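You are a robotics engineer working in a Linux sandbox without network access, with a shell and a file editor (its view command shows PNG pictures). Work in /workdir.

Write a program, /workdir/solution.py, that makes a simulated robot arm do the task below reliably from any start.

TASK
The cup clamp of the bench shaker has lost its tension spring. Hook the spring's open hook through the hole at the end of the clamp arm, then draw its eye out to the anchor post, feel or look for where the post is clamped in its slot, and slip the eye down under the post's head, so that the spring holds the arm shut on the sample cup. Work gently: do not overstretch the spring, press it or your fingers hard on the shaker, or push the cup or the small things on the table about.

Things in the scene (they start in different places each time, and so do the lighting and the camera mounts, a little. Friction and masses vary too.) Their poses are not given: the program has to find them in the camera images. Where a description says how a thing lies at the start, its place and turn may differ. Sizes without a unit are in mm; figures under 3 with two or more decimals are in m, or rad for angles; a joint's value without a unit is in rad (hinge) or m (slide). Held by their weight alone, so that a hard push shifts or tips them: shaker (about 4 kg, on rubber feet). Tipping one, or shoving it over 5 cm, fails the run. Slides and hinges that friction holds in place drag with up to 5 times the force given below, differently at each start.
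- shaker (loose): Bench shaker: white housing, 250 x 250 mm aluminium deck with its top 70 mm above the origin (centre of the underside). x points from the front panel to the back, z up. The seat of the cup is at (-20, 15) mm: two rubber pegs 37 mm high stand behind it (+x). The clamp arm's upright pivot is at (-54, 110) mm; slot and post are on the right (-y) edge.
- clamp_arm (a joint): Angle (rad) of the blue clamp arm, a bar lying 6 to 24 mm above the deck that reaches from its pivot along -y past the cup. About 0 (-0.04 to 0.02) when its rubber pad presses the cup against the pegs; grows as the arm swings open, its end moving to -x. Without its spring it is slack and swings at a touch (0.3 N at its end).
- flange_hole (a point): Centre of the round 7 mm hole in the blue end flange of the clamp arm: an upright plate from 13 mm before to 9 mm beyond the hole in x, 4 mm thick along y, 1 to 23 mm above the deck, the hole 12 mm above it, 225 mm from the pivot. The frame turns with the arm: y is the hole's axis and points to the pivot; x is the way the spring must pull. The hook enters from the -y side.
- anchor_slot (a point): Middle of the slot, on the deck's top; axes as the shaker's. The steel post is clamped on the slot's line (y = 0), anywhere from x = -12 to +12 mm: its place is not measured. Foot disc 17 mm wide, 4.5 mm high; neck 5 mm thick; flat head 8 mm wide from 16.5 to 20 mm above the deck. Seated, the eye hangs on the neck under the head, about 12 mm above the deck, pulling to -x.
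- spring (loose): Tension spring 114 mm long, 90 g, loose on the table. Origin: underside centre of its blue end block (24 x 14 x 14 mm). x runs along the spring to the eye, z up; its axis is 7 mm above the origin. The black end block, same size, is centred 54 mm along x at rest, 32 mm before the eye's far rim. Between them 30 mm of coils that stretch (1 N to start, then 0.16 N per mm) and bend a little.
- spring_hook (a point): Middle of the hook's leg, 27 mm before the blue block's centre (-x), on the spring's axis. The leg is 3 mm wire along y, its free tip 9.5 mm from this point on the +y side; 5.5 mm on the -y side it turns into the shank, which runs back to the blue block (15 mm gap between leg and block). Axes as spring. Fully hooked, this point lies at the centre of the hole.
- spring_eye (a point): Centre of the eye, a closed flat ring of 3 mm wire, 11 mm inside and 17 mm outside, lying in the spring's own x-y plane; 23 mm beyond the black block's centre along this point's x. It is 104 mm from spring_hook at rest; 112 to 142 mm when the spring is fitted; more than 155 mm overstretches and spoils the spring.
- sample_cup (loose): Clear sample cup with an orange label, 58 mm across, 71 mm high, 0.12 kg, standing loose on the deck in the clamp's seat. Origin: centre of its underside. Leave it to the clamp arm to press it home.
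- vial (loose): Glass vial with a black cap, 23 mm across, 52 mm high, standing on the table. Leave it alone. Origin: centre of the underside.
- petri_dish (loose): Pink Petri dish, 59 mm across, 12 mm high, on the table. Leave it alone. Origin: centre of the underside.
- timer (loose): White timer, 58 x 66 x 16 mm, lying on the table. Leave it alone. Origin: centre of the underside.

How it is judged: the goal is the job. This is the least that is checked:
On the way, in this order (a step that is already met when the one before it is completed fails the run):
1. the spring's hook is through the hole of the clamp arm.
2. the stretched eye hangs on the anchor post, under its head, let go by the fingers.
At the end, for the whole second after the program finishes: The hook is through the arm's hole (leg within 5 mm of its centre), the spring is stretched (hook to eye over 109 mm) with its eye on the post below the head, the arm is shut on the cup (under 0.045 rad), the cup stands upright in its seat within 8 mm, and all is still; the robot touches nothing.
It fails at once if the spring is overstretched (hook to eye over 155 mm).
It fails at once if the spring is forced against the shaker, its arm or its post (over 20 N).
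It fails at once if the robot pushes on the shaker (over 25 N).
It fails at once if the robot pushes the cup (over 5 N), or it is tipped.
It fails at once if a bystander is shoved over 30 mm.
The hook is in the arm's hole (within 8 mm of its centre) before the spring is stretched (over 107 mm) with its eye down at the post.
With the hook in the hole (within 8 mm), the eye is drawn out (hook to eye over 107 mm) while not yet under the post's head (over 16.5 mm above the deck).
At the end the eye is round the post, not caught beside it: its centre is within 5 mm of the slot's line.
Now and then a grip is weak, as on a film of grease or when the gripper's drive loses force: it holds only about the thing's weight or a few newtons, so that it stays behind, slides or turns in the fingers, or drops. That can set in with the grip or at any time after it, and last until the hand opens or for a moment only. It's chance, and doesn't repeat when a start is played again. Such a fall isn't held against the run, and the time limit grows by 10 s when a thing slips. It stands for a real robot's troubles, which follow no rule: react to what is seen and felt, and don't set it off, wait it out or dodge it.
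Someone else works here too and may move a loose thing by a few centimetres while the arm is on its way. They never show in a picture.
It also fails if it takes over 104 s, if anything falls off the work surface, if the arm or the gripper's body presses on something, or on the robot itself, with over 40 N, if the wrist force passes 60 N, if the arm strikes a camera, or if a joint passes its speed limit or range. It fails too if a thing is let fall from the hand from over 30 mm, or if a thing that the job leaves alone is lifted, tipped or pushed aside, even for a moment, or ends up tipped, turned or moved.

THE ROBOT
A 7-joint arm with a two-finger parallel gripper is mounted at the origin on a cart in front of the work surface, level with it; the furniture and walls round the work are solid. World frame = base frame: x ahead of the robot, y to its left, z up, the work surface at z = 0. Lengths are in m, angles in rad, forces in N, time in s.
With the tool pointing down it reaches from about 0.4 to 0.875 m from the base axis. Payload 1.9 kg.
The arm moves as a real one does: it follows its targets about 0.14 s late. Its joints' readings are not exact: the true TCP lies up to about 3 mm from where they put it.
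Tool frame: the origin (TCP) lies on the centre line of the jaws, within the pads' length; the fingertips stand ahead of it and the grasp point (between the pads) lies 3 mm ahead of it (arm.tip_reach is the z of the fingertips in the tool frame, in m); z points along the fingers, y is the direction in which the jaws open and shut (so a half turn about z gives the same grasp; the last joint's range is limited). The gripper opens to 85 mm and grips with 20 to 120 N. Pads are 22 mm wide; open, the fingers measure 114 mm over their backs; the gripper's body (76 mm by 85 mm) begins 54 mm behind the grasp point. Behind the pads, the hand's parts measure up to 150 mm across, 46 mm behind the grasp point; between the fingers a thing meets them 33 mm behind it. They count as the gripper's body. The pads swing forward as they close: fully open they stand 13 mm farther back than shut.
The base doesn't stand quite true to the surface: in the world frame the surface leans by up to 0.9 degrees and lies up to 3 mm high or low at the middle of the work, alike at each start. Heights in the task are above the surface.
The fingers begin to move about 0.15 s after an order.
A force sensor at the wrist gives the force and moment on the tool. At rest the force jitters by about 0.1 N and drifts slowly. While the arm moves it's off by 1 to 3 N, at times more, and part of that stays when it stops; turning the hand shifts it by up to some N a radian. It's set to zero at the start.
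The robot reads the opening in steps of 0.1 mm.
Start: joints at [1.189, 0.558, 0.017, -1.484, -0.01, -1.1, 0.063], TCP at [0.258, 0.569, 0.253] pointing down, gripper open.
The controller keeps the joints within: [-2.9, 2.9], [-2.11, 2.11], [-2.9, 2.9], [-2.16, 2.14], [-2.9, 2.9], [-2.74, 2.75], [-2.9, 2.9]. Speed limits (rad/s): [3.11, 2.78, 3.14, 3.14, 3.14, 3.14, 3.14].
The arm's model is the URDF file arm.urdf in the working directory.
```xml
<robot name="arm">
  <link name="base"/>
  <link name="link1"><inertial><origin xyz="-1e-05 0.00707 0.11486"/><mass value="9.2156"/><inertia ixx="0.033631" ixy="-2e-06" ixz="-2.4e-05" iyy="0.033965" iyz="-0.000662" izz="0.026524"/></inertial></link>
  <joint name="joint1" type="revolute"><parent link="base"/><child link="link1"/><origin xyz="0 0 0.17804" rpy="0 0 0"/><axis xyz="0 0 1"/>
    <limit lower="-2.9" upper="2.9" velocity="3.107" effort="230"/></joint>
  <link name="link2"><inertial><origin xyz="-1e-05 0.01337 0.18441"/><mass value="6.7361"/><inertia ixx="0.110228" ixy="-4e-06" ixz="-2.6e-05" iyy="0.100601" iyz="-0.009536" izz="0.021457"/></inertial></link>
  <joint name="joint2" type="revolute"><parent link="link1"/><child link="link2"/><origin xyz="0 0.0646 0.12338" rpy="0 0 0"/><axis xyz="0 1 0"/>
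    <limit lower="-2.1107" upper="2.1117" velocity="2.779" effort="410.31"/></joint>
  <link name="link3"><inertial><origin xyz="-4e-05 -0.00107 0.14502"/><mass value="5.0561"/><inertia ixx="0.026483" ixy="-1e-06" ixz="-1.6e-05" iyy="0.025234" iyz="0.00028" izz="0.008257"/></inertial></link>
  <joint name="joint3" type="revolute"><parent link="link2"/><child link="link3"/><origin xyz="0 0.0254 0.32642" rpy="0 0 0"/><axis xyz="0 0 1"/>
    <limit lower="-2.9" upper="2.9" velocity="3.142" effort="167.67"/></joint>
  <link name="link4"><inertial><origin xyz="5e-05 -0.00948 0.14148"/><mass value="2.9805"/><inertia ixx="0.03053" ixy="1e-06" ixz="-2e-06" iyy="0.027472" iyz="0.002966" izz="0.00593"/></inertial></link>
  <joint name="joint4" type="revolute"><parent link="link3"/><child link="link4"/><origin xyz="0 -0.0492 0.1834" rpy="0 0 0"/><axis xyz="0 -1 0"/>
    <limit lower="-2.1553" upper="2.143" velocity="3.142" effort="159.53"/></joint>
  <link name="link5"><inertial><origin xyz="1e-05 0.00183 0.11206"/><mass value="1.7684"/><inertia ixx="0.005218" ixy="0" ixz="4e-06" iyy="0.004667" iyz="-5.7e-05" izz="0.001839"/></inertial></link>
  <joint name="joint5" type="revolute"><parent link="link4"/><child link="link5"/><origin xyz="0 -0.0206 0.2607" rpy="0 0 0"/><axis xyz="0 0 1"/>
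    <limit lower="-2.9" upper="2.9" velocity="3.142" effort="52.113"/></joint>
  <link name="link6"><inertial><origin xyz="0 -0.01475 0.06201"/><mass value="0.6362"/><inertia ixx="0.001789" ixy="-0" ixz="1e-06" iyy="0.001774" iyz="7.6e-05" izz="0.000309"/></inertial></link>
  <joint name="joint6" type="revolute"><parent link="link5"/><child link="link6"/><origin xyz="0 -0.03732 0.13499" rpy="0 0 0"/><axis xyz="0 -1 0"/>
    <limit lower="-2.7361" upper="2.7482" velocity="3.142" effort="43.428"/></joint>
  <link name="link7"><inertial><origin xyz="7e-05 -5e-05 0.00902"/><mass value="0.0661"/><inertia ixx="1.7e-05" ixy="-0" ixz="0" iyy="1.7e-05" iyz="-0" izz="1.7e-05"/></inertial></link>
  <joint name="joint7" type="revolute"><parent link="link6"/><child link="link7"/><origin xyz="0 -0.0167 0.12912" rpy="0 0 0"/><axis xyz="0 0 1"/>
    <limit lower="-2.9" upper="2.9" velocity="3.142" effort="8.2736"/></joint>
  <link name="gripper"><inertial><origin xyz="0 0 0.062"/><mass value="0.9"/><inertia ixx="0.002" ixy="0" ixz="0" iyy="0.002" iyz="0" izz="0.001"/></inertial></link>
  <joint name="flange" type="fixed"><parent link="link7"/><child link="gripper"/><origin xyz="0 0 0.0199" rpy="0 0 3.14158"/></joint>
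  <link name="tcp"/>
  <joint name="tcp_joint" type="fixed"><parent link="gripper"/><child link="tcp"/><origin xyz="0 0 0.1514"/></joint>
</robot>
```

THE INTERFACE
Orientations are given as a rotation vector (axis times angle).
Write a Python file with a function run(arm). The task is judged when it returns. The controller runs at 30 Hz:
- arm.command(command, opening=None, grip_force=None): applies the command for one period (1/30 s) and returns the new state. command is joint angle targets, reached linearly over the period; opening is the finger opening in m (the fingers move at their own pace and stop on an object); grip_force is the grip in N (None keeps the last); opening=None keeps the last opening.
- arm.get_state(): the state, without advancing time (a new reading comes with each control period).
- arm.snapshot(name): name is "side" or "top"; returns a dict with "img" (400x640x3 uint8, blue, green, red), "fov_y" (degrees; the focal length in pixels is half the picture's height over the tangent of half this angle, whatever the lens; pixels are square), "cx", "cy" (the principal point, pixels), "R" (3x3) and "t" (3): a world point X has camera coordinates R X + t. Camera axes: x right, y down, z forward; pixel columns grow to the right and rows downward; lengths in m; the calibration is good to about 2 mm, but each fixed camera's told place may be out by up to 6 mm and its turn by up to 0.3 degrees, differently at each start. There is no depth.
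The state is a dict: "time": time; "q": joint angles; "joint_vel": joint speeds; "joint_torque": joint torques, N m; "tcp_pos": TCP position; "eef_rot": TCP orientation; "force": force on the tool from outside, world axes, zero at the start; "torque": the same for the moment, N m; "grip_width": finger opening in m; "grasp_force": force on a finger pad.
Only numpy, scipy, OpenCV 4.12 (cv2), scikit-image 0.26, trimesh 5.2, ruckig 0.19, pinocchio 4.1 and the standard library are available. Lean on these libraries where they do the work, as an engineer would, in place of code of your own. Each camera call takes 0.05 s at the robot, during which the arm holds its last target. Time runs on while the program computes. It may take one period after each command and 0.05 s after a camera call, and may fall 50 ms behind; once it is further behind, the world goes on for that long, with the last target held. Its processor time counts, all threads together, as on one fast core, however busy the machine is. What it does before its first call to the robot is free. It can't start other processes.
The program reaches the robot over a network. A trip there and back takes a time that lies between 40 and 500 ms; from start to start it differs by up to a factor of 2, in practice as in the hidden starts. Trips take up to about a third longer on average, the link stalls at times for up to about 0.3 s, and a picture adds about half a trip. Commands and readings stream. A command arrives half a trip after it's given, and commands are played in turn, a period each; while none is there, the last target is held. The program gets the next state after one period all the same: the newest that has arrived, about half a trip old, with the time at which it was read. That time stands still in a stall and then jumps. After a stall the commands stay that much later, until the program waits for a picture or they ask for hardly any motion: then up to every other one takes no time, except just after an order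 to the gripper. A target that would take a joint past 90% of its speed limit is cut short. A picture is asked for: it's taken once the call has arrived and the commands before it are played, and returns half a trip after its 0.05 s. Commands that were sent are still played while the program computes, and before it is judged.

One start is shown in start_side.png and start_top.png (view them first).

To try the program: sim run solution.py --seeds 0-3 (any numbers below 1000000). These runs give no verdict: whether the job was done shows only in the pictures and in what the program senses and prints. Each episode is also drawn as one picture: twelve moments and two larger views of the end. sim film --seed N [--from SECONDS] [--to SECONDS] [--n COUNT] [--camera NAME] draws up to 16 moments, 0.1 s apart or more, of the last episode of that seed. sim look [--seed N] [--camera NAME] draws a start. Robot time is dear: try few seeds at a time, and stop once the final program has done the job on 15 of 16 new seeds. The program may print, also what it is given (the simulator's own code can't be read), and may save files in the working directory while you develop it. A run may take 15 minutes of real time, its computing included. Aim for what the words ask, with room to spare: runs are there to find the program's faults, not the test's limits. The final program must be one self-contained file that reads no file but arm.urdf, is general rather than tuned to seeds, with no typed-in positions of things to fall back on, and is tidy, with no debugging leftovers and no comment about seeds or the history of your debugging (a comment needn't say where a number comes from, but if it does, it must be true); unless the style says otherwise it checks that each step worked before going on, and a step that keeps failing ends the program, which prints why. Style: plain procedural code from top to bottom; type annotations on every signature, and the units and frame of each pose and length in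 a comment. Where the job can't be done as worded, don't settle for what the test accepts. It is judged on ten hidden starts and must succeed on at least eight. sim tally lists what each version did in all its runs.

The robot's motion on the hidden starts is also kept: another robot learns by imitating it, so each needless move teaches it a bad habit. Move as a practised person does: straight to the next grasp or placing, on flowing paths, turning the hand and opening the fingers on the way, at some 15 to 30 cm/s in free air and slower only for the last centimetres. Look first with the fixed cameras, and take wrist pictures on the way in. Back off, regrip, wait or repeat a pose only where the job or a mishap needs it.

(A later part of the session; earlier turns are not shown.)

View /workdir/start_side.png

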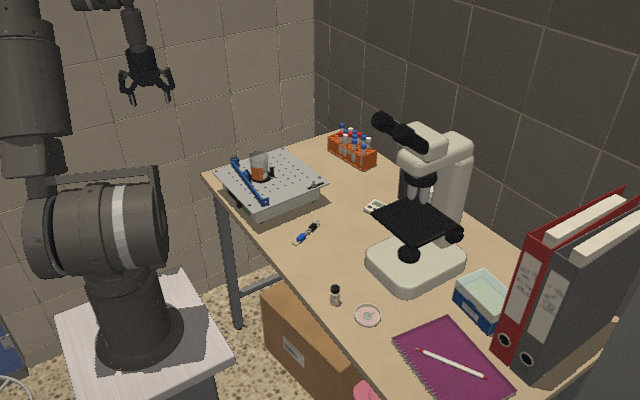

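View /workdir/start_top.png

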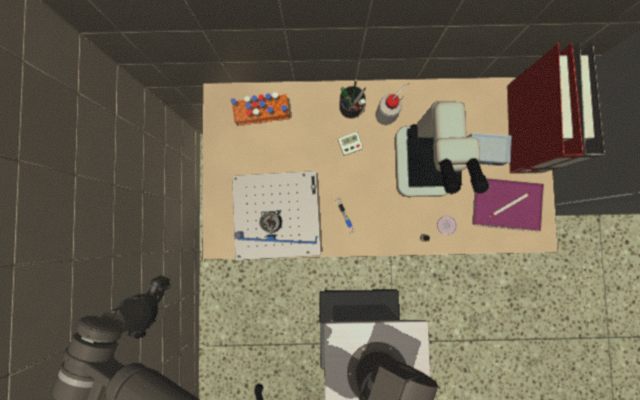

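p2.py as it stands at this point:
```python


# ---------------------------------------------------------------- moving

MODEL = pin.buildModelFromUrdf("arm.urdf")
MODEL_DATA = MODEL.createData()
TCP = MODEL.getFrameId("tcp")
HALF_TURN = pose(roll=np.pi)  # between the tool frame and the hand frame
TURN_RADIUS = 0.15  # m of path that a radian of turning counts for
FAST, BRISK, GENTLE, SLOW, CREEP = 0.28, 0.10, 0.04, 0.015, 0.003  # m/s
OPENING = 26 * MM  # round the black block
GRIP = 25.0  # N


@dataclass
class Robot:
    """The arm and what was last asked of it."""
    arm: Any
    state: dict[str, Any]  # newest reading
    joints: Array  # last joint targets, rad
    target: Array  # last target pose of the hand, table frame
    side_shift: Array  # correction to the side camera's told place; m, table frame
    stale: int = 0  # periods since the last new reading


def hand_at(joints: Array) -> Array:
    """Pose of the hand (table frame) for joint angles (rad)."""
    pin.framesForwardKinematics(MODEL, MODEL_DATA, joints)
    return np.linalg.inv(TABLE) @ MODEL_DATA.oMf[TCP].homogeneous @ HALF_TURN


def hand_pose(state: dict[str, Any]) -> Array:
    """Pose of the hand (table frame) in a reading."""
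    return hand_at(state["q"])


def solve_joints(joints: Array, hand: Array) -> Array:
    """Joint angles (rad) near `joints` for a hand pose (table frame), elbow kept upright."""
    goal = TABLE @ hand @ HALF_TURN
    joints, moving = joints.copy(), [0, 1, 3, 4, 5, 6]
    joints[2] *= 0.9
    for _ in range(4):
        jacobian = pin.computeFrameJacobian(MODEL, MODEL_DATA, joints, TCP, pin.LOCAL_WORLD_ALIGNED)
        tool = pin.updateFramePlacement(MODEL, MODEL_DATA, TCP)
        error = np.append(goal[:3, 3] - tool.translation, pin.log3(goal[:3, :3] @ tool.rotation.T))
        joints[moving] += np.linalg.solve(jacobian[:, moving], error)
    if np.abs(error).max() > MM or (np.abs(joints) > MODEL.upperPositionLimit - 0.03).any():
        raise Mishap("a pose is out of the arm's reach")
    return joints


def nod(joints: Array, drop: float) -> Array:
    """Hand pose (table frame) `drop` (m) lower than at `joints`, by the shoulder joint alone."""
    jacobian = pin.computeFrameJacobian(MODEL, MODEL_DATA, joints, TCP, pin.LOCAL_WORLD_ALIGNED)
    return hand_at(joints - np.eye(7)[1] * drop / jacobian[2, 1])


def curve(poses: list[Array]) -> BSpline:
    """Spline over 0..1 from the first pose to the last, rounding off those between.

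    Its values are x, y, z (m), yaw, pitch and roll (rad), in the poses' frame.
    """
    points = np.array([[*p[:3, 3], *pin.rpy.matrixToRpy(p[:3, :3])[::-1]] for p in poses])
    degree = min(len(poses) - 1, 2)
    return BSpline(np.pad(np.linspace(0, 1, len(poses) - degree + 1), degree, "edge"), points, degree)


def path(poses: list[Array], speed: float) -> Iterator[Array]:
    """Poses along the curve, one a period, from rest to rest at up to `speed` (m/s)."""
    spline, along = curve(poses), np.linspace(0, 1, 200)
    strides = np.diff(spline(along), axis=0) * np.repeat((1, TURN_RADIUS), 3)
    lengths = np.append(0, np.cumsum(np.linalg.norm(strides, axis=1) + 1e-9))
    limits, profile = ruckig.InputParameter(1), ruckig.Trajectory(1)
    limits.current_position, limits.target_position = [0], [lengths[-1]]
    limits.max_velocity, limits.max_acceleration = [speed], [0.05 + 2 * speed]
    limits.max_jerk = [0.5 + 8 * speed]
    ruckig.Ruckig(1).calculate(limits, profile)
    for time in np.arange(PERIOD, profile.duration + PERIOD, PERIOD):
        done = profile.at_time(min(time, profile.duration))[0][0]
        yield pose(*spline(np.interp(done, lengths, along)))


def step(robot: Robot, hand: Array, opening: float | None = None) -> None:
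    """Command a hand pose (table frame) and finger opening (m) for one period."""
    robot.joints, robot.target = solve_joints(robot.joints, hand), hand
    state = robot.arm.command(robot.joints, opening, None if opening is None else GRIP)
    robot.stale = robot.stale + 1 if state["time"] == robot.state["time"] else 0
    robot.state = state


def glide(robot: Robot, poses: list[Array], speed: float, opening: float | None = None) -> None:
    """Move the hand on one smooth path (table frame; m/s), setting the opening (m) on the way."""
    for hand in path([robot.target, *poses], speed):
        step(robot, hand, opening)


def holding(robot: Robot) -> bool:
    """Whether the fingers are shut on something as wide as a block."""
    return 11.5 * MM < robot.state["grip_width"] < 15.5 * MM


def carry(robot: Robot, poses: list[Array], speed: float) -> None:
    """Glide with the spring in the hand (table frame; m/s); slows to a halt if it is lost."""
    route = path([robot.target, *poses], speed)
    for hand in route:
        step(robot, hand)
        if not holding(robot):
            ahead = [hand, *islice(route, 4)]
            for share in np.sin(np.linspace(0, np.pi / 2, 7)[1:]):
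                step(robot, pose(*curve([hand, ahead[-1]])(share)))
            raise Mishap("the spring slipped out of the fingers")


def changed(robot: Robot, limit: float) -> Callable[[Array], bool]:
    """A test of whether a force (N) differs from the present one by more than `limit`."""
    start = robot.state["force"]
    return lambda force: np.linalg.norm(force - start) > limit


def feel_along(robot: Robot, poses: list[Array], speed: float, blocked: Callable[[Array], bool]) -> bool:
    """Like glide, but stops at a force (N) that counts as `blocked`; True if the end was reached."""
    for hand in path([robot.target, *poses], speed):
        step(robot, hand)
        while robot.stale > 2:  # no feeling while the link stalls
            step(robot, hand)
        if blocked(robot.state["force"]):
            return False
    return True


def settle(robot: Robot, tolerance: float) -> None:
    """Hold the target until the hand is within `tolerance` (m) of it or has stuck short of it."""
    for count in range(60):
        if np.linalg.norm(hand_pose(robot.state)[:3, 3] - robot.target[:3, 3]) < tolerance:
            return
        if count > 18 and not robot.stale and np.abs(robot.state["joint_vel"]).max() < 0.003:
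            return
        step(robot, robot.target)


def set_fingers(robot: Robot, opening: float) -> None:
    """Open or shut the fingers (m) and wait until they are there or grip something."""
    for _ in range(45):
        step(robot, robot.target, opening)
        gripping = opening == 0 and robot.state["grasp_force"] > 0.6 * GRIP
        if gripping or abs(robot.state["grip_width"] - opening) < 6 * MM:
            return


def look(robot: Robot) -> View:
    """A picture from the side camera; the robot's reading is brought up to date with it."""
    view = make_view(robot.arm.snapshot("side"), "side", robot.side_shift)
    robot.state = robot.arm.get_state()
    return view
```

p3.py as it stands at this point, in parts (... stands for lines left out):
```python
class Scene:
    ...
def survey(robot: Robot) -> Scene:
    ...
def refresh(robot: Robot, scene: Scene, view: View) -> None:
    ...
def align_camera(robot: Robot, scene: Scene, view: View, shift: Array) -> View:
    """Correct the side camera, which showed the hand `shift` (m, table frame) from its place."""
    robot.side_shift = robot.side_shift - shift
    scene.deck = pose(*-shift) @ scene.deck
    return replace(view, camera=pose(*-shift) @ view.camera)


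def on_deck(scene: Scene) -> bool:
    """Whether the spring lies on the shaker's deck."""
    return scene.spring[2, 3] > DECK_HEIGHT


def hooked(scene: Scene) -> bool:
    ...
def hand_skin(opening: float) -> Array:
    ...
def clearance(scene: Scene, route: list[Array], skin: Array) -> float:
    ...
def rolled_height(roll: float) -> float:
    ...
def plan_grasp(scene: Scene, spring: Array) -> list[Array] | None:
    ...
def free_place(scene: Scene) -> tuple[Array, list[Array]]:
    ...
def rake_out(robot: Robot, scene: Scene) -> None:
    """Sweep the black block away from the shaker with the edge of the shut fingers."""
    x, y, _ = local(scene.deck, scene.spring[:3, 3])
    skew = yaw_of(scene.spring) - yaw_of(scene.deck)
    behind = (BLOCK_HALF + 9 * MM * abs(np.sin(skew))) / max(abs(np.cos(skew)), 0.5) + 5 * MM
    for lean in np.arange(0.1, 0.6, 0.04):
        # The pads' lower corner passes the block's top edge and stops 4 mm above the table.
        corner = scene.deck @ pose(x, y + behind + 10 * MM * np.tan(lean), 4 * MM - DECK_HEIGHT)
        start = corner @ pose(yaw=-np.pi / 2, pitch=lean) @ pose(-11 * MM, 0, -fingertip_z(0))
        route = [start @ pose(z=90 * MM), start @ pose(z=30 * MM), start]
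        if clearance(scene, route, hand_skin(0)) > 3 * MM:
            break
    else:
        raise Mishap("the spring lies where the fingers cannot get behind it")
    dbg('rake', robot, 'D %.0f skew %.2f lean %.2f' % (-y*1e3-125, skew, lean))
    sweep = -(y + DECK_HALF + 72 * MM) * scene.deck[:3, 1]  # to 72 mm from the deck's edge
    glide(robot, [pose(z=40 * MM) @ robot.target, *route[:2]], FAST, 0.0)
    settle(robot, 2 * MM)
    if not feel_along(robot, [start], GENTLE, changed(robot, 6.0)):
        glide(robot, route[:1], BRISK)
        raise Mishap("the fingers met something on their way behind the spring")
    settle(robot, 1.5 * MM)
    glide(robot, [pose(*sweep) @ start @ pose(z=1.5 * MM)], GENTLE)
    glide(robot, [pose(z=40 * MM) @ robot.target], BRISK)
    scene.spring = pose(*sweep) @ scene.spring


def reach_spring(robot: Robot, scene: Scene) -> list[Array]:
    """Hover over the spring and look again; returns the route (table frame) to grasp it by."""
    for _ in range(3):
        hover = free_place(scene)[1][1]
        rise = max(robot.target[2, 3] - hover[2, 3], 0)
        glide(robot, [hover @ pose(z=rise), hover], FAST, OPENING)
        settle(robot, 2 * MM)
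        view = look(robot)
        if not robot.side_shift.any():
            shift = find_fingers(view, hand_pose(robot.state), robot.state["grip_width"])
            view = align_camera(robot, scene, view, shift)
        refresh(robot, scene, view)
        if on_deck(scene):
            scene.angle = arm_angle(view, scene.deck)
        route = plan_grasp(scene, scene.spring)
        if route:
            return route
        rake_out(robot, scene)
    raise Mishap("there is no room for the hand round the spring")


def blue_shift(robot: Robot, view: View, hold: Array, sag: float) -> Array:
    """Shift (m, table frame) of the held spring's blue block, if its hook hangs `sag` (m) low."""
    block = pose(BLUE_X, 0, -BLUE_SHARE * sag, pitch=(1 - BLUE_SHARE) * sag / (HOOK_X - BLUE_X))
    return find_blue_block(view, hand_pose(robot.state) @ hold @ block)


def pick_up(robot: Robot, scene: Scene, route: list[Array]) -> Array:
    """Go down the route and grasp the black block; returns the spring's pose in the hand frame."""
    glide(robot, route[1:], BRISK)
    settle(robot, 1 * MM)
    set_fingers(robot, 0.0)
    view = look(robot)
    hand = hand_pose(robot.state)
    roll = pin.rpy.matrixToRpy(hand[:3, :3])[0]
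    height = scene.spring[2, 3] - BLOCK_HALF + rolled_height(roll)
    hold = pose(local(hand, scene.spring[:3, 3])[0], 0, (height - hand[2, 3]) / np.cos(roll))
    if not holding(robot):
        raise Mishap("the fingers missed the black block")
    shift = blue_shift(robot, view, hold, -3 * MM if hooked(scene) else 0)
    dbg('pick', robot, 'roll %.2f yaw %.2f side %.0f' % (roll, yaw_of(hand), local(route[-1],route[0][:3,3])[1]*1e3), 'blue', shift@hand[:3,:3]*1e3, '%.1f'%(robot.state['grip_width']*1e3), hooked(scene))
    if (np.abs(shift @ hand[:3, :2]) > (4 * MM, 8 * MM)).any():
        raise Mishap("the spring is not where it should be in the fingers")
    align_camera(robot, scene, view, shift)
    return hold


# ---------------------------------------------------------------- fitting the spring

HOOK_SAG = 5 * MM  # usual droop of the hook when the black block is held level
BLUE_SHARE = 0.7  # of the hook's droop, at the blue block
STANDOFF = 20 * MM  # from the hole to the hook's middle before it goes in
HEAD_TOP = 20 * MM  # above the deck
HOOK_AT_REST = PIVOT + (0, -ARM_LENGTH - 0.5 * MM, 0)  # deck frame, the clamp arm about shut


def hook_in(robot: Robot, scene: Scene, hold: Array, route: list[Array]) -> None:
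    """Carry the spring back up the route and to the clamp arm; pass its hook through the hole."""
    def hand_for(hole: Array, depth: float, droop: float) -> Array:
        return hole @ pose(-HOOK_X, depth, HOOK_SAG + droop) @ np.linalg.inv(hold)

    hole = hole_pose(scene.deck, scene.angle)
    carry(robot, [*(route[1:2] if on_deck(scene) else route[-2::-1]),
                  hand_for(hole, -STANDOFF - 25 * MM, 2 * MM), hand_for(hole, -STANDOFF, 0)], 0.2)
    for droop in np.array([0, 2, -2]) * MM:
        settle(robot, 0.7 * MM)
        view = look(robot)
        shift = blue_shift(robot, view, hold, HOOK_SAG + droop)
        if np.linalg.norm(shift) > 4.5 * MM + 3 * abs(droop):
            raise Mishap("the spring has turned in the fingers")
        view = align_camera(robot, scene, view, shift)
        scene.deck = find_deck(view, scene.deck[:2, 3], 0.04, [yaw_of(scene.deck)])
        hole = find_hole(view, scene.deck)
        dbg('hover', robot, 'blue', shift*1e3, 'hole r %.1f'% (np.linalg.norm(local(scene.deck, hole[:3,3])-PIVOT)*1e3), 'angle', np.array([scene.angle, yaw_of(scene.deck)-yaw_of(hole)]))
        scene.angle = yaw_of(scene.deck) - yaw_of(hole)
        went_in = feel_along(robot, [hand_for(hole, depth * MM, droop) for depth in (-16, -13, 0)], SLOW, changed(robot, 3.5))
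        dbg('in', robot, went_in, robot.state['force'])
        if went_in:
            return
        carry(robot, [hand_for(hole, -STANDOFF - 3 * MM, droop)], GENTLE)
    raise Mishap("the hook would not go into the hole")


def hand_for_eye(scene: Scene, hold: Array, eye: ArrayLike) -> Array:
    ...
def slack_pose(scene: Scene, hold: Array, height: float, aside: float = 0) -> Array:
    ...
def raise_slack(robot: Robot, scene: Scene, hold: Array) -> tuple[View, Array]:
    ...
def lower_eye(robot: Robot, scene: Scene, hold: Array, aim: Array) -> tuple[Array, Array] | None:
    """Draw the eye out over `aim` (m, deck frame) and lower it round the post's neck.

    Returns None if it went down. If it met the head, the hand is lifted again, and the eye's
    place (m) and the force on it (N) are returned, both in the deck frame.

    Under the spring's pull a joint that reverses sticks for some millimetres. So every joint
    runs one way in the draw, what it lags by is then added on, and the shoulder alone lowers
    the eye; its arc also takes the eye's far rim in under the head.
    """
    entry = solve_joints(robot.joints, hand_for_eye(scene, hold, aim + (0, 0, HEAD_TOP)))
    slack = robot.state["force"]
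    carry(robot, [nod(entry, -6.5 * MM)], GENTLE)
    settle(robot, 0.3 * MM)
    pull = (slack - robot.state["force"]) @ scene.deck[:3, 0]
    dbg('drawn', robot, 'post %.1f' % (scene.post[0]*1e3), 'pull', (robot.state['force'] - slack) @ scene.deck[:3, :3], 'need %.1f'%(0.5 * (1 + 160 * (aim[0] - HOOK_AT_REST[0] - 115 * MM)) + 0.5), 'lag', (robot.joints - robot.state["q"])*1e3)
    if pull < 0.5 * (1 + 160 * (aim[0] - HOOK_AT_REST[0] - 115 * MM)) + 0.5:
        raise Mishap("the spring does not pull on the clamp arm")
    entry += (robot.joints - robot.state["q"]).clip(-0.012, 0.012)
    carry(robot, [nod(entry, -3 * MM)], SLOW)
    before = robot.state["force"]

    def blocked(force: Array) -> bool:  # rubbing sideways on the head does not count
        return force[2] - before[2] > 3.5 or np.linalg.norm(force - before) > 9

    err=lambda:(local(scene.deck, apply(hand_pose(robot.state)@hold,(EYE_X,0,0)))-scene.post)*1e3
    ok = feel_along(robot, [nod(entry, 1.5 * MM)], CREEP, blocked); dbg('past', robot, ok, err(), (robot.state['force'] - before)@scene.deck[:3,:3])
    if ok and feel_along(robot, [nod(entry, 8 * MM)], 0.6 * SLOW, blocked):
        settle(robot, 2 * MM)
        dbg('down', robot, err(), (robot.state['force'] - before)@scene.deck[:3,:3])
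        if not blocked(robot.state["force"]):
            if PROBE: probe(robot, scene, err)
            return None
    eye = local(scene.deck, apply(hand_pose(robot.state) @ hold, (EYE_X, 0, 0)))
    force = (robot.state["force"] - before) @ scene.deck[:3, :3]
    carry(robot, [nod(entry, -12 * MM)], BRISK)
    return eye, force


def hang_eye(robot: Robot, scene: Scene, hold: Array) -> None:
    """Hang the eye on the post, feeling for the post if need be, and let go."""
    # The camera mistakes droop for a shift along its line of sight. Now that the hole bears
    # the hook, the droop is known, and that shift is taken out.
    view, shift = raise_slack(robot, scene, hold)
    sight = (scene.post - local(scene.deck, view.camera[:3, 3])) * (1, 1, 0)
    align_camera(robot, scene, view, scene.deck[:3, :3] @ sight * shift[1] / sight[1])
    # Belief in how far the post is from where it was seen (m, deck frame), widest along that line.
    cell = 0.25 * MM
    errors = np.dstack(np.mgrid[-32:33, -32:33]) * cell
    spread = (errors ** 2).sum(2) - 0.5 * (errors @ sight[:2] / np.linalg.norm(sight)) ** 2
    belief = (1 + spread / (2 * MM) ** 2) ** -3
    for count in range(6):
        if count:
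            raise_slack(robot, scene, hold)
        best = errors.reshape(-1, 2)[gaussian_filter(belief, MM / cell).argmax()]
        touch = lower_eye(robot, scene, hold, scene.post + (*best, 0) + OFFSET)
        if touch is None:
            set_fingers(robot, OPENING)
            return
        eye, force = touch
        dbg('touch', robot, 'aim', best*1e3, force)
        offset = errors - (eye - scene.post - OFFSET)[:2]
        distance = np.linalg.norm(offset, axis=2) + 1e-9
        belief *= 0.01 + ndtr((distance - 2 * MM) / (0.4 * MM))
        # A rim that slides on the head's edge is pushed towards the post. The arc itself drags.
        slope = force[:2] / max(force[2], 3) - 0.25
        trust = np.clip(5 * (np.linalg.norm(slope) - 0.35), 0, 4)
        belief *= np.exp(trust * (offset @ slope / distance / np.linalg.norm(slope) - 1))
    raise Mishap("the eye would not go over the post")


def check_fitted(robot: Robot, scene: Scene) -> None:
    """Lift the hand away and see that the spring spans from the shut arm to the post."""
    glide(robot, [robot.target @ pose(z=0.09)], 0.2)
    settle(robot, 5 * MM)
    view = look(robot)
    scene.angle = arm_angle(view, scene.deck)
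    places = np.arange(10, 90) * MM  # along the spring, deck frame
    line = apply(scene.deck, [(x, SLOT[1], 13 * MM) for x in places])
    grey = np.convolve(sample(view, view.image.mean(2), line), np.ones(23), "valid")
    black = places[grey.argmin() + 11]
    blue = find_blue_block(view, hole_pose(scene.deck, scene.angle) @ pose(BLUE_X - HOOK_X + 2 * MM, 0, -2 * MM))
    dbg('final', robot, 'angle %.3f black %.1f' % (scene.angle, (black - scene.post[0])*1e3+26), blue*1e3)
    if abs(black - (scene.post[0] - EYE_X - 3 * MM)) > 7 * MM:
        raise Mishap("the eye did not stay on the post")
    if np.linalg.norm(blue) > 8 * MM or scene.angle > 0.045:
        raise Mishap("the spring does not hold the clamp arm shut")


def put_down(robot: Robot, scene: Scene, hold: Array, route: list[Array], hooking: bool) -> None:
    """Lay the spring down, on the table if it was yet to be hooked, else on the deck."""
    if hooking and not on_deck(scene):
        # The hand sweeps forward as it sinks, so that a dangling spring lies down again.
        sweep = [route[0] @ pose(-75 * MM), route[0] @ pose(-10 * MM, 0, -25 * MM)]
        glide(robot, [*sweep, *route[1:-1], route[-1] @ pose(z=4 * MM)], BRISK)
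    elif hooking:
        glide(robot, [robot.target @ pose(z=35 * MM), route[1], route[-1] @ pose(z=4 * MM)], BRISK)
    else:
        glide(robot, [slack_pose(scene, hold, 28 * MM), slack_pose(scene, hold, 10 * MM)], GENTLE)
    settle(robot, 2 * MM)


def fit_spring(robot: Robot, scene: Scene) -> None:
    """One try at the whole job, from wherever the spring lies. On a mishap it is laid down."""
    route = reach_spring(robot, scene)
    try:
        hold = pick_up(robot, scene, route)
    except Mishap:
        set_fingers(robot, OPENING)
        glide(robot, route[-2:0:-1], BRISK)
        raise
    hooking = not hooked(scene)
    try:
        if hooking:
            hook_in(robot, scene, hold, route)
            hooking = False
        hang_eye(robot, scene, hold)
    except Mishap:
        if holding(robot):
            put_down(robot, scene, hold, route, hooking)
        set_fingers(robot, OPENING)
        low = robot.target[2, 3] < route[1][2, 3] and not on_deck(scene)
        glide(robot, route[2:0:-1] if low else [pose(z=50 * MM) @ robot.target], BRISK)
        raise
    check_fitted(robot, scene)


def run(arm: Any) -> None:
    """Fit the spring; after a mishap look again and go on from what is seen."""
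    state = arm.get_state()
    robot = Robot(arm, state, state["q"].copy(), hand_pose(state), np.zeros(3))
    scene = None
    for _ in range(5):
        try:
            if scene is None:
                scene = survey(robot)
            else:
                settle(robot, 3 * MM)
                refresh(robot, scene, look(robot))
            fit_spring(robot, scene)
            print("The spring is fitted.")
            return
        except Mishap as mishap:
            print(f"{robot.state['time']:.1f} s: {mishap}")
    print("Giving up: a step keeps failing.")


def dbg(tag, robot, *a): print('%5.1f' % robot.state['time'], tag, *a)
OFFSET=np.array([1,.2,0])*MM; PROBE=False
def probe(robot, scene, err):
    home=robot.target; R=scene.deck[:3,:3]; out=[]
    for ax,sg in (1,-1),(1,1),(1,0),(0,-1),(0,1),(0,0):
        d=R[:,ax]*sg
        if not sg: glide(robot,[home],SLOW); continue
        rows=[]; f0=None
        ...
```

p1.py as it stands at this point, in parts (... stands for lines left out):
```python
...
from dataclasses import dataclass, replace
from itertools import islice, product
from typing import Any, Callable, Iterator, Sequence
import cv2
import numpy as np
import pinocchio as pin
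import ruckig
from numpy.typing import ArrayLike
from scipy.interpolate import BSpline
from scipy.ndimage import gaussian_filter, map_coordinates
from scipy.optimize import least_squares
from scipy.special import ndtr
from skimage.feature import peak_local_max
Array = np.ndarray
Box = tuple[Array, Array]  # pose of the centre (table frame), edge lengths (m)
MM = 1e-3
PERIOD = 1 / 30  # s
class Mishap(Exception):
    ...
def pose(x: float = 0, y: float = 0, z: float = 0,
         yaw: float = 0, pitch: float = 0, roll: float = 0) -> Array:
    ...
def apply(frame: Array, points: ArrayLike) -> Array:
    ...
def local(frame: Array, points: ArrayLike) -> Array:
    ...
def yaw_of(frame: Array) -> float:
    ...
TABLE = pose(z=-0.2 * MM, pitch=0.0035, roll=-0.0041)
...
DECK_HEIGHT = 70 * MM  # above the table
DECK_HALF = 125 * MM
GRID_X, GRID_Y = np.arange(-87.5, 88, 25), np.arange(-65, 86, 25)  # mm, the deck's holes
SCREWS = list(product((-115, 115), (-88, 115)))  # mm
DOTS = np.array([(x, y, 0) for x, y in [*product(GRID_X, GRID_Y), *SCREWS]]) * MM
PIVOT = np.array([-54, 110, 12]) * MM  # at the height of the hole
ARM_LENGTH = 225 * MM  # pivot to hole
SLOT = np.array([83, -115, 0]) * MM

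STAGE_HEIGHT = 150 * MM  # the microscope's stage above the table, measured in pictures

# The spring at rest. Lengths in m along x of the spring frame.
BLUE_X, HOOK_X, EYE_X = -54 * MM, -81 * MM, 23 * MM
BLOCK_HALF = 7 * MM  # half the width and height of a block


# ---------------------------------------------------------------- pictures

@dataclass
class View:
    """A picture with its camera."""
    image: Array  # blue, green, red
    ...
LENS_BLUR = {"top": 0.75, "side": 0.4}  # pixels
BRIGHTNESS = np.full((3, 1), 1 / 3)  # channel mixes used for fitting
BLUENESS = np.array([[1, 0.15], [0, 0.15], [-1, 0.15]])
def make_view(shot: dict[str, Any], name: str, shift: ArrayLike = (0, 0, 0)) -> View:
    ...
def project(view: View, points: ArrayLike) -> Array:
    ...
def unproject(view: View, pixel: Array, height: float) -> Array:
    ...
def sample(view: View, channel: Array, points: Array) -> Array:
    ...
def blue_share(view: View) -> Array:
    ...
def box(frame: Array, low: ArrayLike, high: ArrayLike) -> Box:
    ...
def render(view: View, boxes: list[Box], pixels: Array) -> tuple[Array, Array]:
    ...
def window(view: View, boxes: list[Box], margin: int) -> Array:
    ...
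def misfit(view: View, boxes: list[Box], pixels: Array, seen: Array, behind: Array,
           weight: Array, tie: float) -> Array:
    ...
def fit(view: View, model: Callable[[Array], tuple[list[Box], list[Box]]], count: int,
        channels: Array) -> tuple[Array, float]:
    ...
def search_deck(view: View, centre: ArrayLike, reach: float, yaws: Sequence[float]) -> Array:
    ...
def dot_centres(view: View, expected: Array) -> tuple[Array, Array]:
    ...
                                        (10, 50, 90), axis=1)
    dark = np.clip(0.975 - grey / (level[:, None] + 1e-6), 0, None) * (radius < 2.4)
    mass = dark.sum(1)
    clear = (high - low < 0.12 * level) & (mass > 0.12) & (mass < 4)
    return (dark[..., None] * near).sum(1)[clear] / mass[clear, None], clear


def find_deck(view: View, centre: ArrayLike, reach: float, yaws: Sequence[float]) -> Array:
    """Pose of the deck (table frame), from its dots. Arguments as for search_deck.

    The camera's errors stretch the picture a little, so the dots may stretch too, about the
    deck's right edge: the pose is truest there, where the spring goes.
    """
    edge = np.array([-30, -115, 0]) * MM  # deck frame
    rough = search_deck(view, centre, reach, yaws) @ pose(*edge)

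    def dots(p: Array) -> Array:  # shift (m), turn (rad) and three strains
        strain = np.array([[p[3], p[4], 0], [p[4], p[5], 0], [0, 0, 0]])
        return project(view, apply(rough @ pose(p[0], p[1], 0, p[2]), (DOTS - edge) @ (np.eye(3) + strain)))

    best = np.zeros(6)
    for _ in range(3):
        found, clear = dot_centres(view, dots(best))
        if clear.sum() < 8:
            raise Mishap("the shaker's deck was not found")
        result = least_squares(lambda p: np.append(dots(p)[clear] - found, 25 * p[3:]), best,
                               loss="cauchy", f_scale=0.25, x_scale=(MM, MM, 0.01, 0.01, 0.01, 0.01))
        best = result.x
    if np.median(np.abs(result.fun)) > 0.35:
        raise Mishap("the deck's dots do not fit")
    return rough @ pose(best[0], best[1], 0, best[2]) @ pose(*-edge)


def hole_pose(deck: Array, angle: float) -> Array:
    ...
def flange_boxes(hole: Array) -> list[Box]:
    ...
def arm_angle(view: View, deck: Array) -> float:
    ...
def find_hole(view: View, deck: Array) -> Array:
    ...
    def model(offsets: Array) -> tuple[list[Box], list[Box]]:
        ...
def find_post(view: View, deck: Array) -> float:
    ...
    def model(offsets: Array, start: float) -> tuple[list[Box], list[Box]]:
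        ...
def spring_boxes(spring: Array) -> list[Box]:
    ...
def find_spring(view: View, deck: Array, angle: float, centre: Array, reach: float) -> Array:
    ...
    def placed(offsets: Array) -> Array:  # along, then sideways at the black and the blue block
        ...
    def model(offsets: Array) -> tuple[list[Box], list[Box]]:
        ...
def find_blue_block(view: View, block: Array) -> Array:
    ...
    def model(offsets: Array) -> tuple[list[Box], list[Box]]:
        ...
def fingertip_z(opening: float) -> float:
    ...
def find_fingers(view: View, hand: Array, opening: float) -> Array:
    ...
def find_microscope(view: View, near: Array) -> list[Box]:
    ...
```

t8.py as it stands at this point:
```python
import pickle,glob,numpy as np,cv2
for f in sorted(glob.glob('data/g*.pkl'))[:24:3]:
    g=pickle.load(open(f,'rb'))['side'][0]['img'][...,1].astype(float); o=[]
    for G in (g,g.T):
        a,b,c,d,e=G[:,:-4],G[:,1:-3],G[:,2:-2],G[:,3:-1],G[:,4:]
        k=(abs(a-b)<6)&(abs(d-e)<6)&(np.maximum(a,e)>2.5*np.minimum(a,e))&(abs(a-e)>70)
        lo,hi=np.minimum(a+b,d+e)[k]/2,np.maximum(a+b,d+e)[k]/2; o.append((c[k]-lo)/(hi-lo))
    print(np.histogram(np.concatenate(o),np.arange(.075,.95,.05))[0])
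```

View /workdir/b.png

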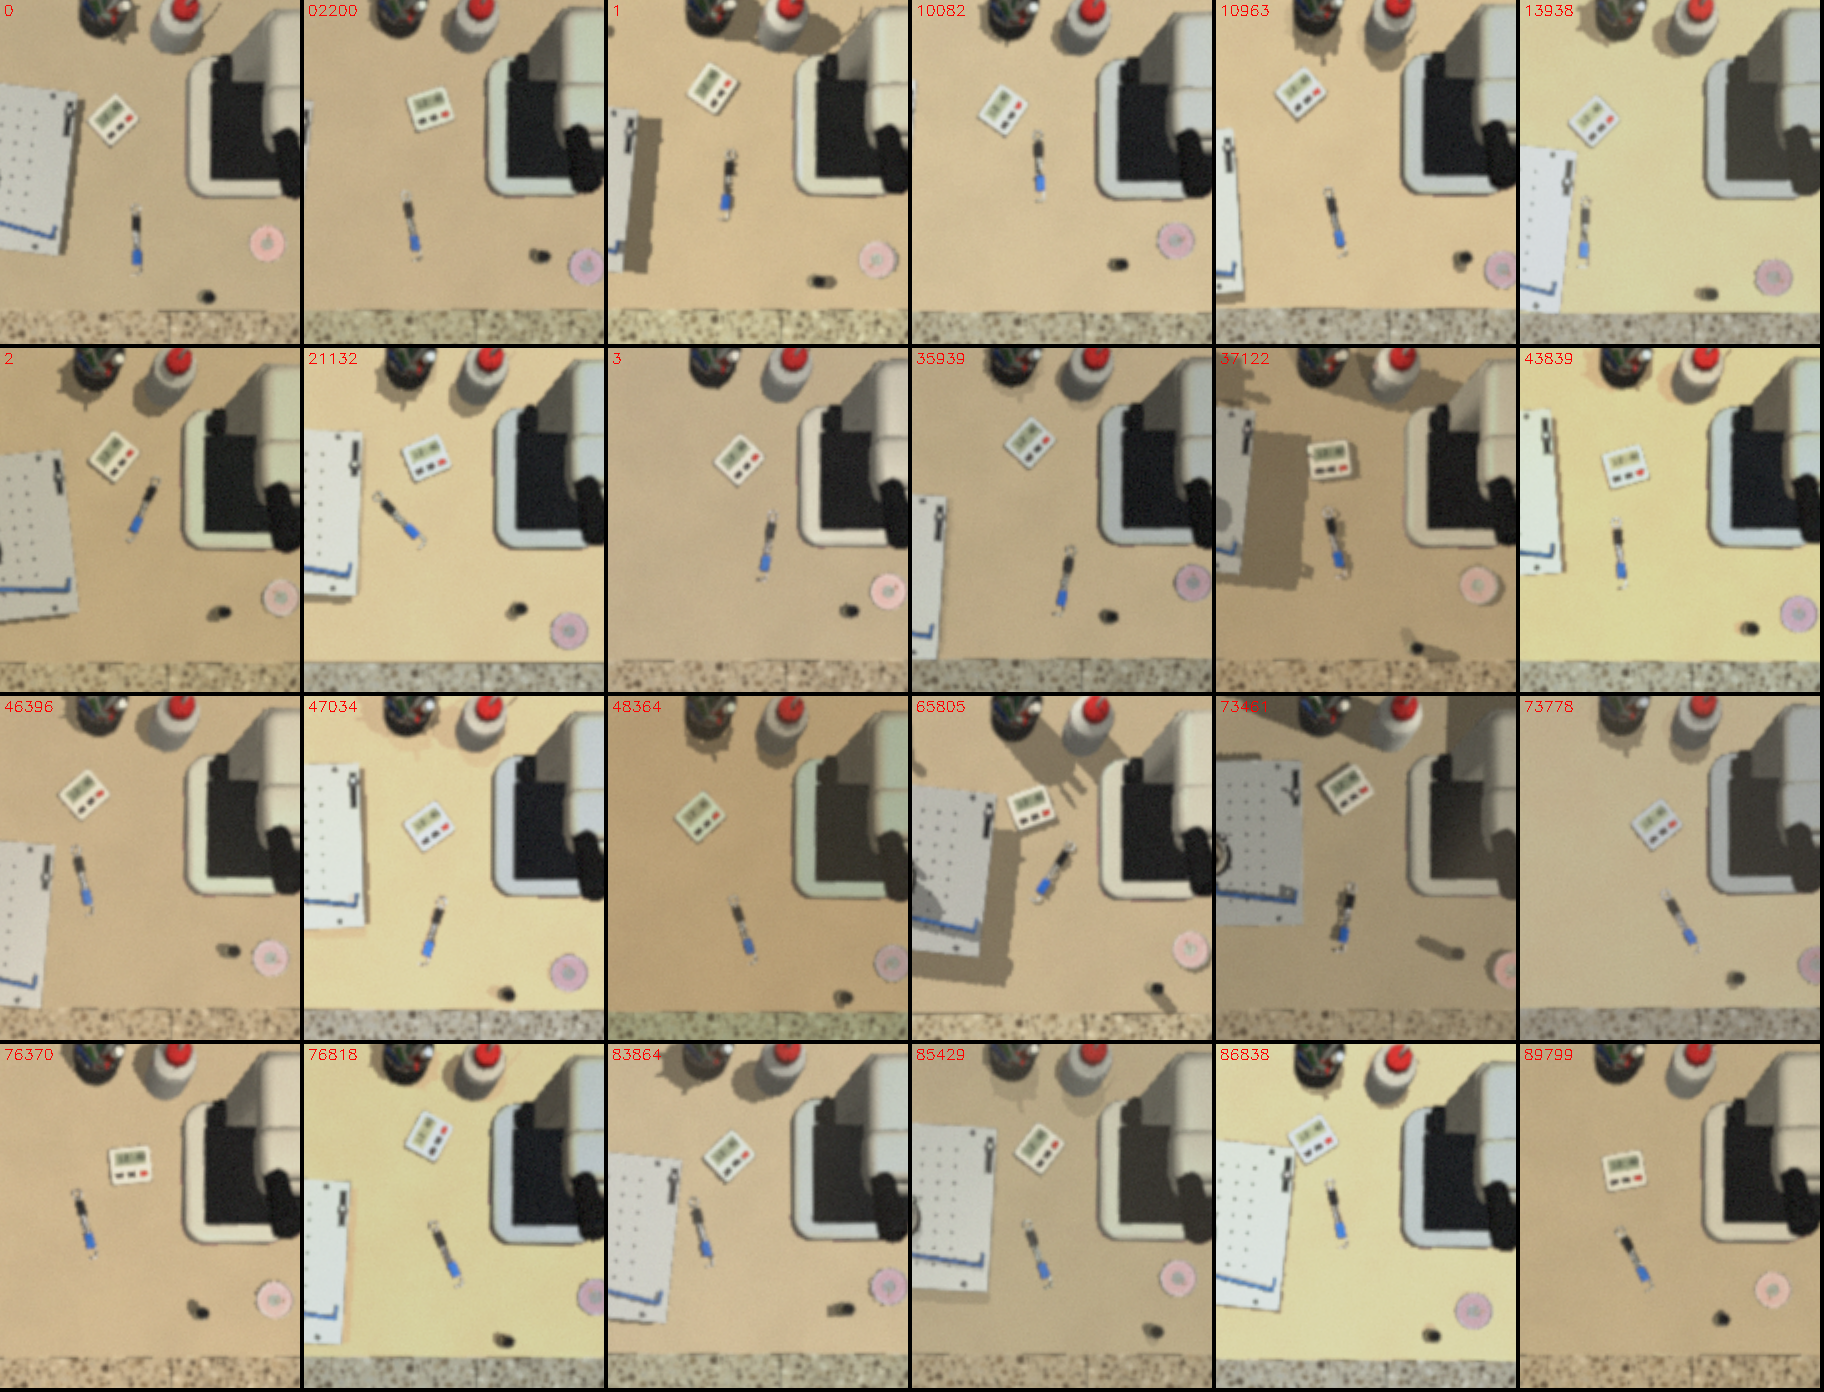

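```bash
cd /workdir && export OMP_NUM_THREADS=1 OPENBLAS_NUM_THREADS=1; python - <<'E'
s=open('p3.py').read()
def rep(a,b,n=1):
    global s
    assert s.count(a)>=1,a
    s=s.replace(a,b)
def between(a,b,t):
    global s
    i=s.index(a); j=s.index(b,i); s=s[:i]+t+s[j:]
between('@dataclass\nclass Scene','def on_deck','''@dataclass
class Scene:
    """What is known of the bench; poses in the table frame."""
    deck: Array
    angle: float  # of the clamp arm, rad
    post: Array  # foot of the post; m, deck frame
    microscope: list[Box]
    spring: Array  # where it last lay
    aligned: bool = False  # whether the side camera has been lined up with the hand


def survey(robot: Robot) -> Scene:
    """First look at the bench, with both cameras, while the arm is out of their way."""
    top = make_view(robot.arm.snapshot("top"), "top")
    side = look(robot)
    deck = fit_deck(top, search_deck(top, (0.62, 0.15), 0.3, np.arange(-0.4, 0.41, 0.025)))  # the arm's reach
    angle = arm_angle(top, deck)
    spring = find_spring(top, deck, angle, apply(deck, SLOT), 0.45)
    seen = fit_deck(side, search_deck(side, deck[:2, 3], 0.04, [yaw_of(deck)]))
    robot.side_shift = deck[:3, 3] - seen[:3, 3]
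    return Scene(pose(*robot.side_shift) @ seen, angle, SLOT + (find_post(top, deck), 0, 0),
                 find_microscope(top, spring[:3, 3]), spring)


def track_deck(scene: Scene, view: View) -> None:
    """Fit the deck anew if the shaker has been moved."""
    rough = search_deck(view, scene.deck[:2, 3], 0.06, yaw_of(scene.deck) + np.arange(-6, 7) * 0.03)
    if np.abs(apply(rough, DOTS) - apply(scene.deck, DOTS)).max() > 8 * MM:
        scene.deck = fit_deck(view, rough)


def refresh(robot: Robot, scene: Scene, view: View) -> None:
    """Find the shaker again, and the loose spring near the hand: either may have been moved."""
    track_deck(scene, view)
    scene.spring = find_spring(view, scene.deck, scene.angle, robot.target[:3, 3], 0.2)


def align_camera(robot: Robot, scene: Scene, view: View, shift: Array) -> View:
    """Correct the side camera, which showed the hand `shift` (m, table frame) from its place."""
    back = pose(*-shift)
    robot.side_shift = robot.side_shift - shift
    scene.deck, scene.aligned = back @ scene.deck, True
    scene.microscope = [(back @ frame, size) for frame, size in scene.microscope]
    return replace(view, camera=back @ view.camera)


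''')
rep("if not robot.side_shift.any():","if not scene.aligned:")
rep('''        rise = max(robot.target[2, 3] - hover[2, 3], 0)
        glide(robot, [hover @ pose(z=rise), hover], FAST, OPENING)''','''        above = hover @ pose(z=max(robot.target[2, 3] - hover[2, 3], 0))
        glide(robot, [above, *[above] * scene.aligned, hover], FAST, OPENING)''')
rep('''    glide(robot, [pose(*sweep) @ start @ pose(z=1.5 * MM)], GENTLE)
    glide(robot, [pose(z=40 * MM) @ robot.target], BRISK)
''','''    end = pose(*sweep) @ start @ pose(z=1.5 * MM)
    glide(robot, [end, end, pose(z=40 * MM) @ end], 0.7 * BRISK)
''')
between('HOOK_SAG = ','STANDOFF','''HOOK_SAG = 4 * MM  # usual droop of the hook when the black block is held level
''')
between('def blue_shift','def pick_up','''def blue_shift(robot: Robot, view: View, hold: Array, sag: float) -> Array:
    """Shift (m, table frame) of the held spring's blue block, if its hook hangs `sag` (m) low.

    `hold` is the spring's pose in the hand frame.
    """
    droop = 0.58 * sag
    block = pose(BLUE_X, 0, -droop - SEEN_LOW, pitch=(sag - droop) / (HOOK_X - BLUE_X))
    return find_blue_block(view, hand_pose(robot.state) @ hold @ block)


''')
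rep("HOOK_AT_REST = PIVOT + (0, -ARM_LENGTH - 0.5 * MM, 0)","HEAD_MIDDLE = 18 * MM\nHOOK_AT_REST = PIVOT + (0, -ARM_LENGTH + 0.7 * MM, 0)")
rep("for depth in (-16, -13, 0)]","for depth in (-16, -13, 1)]")
rep("np.array([0, 2, -2]) * MM","np.array([0, 3, -3]) * MM")
rep("if np.linalg.norm(shift) > 4.5 * MM + 3 * abs(droop):","if np.linalg.norm(shift) > 5.5 * MM + 2 * abs(droop):")
rep('''        scene.deck = find_deck(view, scene.deck[:2, 3], 0.04, [yaw_of(scene.deck)])
        hole = find''','''        track_deck(scene, view)
        hole = find''')
rep('''aim + (0, 0, HEAD_TOP)))
    slack = robot.state["force"]
    carry(robot, [nod(entry, -6.5 * MM)], GENTLE)''','''aim + (0, 0, HEAD_MIDDLE)))

    def eye_at(height: float) -> list[Array]:  # m above the deck
        return [nod(entry, HEAD_MIDDLE - height)]

    slack = robot.state["force"]
    carry(robot, eye_at(26.5 * MM), GENTLE)''')
rep("[nod(entry, -3 * MM)]","eye_at(23 * MM)"); rep("[nod(entry, 1.5 * MM)]","eye_at(18.5 * MM)"); rep("[nod(entry, 8 * MM)]","eye_at(12 * MM)"); rep("[nod(entry, -12 * MM)]","eye_at(32 * MM)")
rep("HEAD_TOP = 20 * MM  # above the deck\nHEAD_MIDDLE = 18 * MM","HEAD_MIDDLE = 18 * MM  # of the post's head, above the deck")
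rep("HEAD_TOP","HEAD_MIDDLE")
rep('''    # The camera mistakes droop for a shift along its line of sight. Now that the hole bears
    # the hook, the droop is known, and that shift is taken out.''','''    # The camera mistakes droop for a shift along its line of sight. With the hook borne by the
    # hole this is measured a second time, about as surely as the first, so half of it is used.''')
rep("sight * shift[1] / sight[1])","sight * 0.5 * shift[1] / sight[1])")
rep(" + OFFSET",""); rep(" - OFFSET",""); rep("OFFSET=np.array([1,.2,0])*MM; ","")
between('def check_fitted','def put_down','''def check_fitted(robot: Robot, scene: Scene) -> bool:
    """Lift the hand away and see that the eye is on the post; True if the clamp arm is shut too."""
    glide(robot, [robot.target @ pose(z=0.09)], 0.2)
    settle(robot, 5 * MM)
    view = look(robot)
    scene.angle = arm_angle(view, scene.deck)
    places = np.arange(10, 90) * MM  # along the spring, deck frame
    line = apply(scene.deck, [(x, SLOT[1], 13 * MM) for x in places])
    grey = np.convolve(sample(view, view.image.mean(2), line), np.ones(23), "valid")
    black = places[grey.argmin() + 11]
    dbg('final', robot, 'angle %.3f black %.1f' % (scene.angle, (black - scene.post[0])*1e3+26), 1e3*find_blue_block(view, hole_pose(scene.deck, scene.angle) @ pose(BLUE_X - HOOK_X + 2 * MM, 0, -1*MM - SEEN_LOW))@scene.deck[:3,:3])
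    if abs(black - (scene.post[0] - EYE_X - 3 * MM)) > 7 * MM:
        raise Mishap("the eye did not stay on the post")
    return scene.angle < 0.045


''')
rep('''def fit_spring(robot: Robot, scene: Scene) -> None:
    """One try at the whole job, from wherever the spring lies. On a mishap it is laid down."""''','''def fit_spring(robot: Robot, scene: Scene) -> None:
    """One try at the whole job, from wherever the spring lies. On a mishap it is laid down."""''')
rep('''        low = robot.target[2, 3] < route[1][2, 3] and not on_deck(scene)
        glide(robot, route[2:0:-1] if low else [pose(z=50 * MM) @ robot.target], BRISK)
        raise
    check_fitted(robot, scene)
''','''        way_out = [hand for hand in route[-2:0:-1] if hand[2, 3] > robot.target[2, 3] and not on_deck(scene)]
        glide(robot, way_out or [pose(z=40 * MM) @ robot.target], BRISK)
        raise
''')
rep('''            print("The spring is fitted.")
''','''            shut = check_fitted(robot, scene)
            print("The spring is fitted." if shut else "The eye is on the post, but the clamp arm stays open.")
''')
open('p3.py','w').write(s)
s=open('p1.py').read()
rep('''def find_deck(view: View, centre: ArrayLike, reach: float, yaws: Sequence[float]) -> Array:
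    """Pose of the deck (table frame), from its dots. Arguments as for search_deck.
''','''def fit_deck(view: View, rough: Array) -> Array:
    """Pose of the deck from its dots, starting from a rough pose (both in the table frame).
''')
rep("rough = search_deck(view, centre, reach, yaws) @ pose(*edge)","rough = rough @ pose(*edge)")
rep("BLOCK_HALF = 7 * MM  # half the width and height of a block\n","BLOCK_HALF = 7 * MM  # half the width and height of a block\nSEEN_LOW = 1.3 * MM  # the side camera shows the blue block this low; measured by touching the post\n")
open('p1.py','w').write(s)
E
cat > t20.py <<'E'
import pickle,glob,sys,time
exec(open('p1.py').read()+open('p2.py').read()+open('p3.py').read())
np.set_printoptions(precision=1,suppress=True,linewidth=200)
for f in sorted(glob.glob('data/g*.pkl')):
    d=pickle.load(open(f,'rb'))
    class A: snapshot=lambda n:d[n][0]; get_state=lambda:{}
    t=time.process_time(); r=Robot(A,{'time':0},None,np.eye(4),np.zeros(3)); sc=survey(r); print(f,r.side_shift*1e3,sc.spring[:2,3]*1e3,'%.2f'%(time.process_time()-t))
for f in sorted(glob.glob('data/r[345]*.pkl')):
    L=[e for e in pickle.load(open(f,'rb')) if e[0]=='s']
    v=make_view(L[0][1],'top'); deck=fit_deck(v,search_deck(v,(0.62,0.15),0.3,np.arange(-.4,.41,.025)))
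    v=make_view(L[1][1],'side'); deck=fit_deck(v,search_deck(v,deck[:2,3],.04,[yaw_of(deck)]))
    print(f,np.array([np.abs(apply(search_deck(make_view(e[1],'side'),deck[:2,3],.06,yaw_of(deck)+np.arange(-6,7)*.03),DOTS)-apply(deck,DOTS)).max()*1e3 for e in L[1:]]))
E
python t20.py
```

```text
data/g0.pkl [8.6 1.4 0. ] [492.9   4.5] 0.38
data/g02200.pkl [2.2 2.8 0. ] [514.2  54.1] 0.37
data/g1.pkl [ -0.1 -10.4   0. ] [580.   26.5] 0.38
data/g10082.pkl [ 8.  -1.1  0. ] [610.   19.3] 0.37
data/g10963.pkl [13.8 -1.9  0. ] [520.7  36.2] 0.37
data/g13938.pkl [2.2 4.4 0. ] [504.2 116.7] 0.37
data/g2.pkl [-5.3 12.8  0. ] [616.3 -18. ] 0.37
data/g21132.pkl [-5.1 -3.7  0. ] [594.5  86.8] 0.38
data/g3.pkl [-0.4  0.9  0. ] [558.3 -37.8] 0.37
data/g35939.pkl [ 4.5 -5.   0. ] [503.1 -28. ] 0.37
data/g37122.pkl [ 6.1 -4.1  0. ] [564.5  37.2] 0.38
data/g43839.pkl [-0.6  6.8  0. ] [547.4  64.8] 0.40
data/g46396.pkl [ 0.3 -8.8  0. ] [580.1  94.7] 0.38
data/g47034.pkl [-0.5 -5.5  0. ] [498.    8.2] 0.37
data/g48364.pkl [0.3 7.9 0. ] [501.   13.8] 0.37
data/g65805.pkl [-12.9 -10.6   0. ] [589.5 -18.5] 0.38
data/g73461.pkl [-1.3 -4.3  0. ] [521.6   8.3] 0.38
data/g73778.pkl [ -7.6 -10.    0. ] [512.4 -23.3] 0.38
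data/g76370.pkl [1.8 8.5 0. ] [586.8  91.8] 0.42
data/g76818.pkl [-0.3 -6.4  0. ] [537.9   5.1] 0.31
data/g83864.pkl [14.1 13.   0. ] [574.1  78.1] 0.29
data/g85429.pkl [5.9 0.8 0. ] [538.8  29.2] 0.33
data/g86838.pkl [-1.5  4.1  0. ] [603.6  34.8] 0.32
data/g89799.pkl [ 1.2 -7.6  0. ] [529.5  49.6] 0.31
data/r3_13938.pkl [0. 0. 0. 0. 0. 0. 0. 0. 0. 0.]
data/r3_50297.pkl [0. 0. 0. 0. 0. 0. 0. 0. 0. 0. 0.]
data/r3_63934.pkl [0.  0.  0.  2.5 2.5]
data/r3_64438.pkl [0.  0.  0.  2.5 2.5 2.5]
data/r4_46396.pkl [0. 0. 0. 0. 0. 0. 0. 0. 0. 0. 0. 0. 0. 0. 0. 0. 0. 0. 0. 0. 0.]
data/r4_63934.pkl [2.5 2.5 0.  0.  2.5]
data/r4_64438.pkl [0.  0.  0.  2.5 2.5 0. ]
data/r4_73778.pkl [0. 0. 0. 0. 0. 0. 0.]
data/r5_21132.pkl [0. 0. 0. 0. 0. 0. 0. 0. 0. 0. 0. 0. 0. 0. 0. 0. 0. 0. 0.]
data/r5_46396.pkl [0. 0. 0. 0. 0. 0. 0.]
data/r5_65805.pkl [0. 0. 0. 0. 0.]
data/r5_86838.pkl [0. 0. 0. 0. 0.]
```

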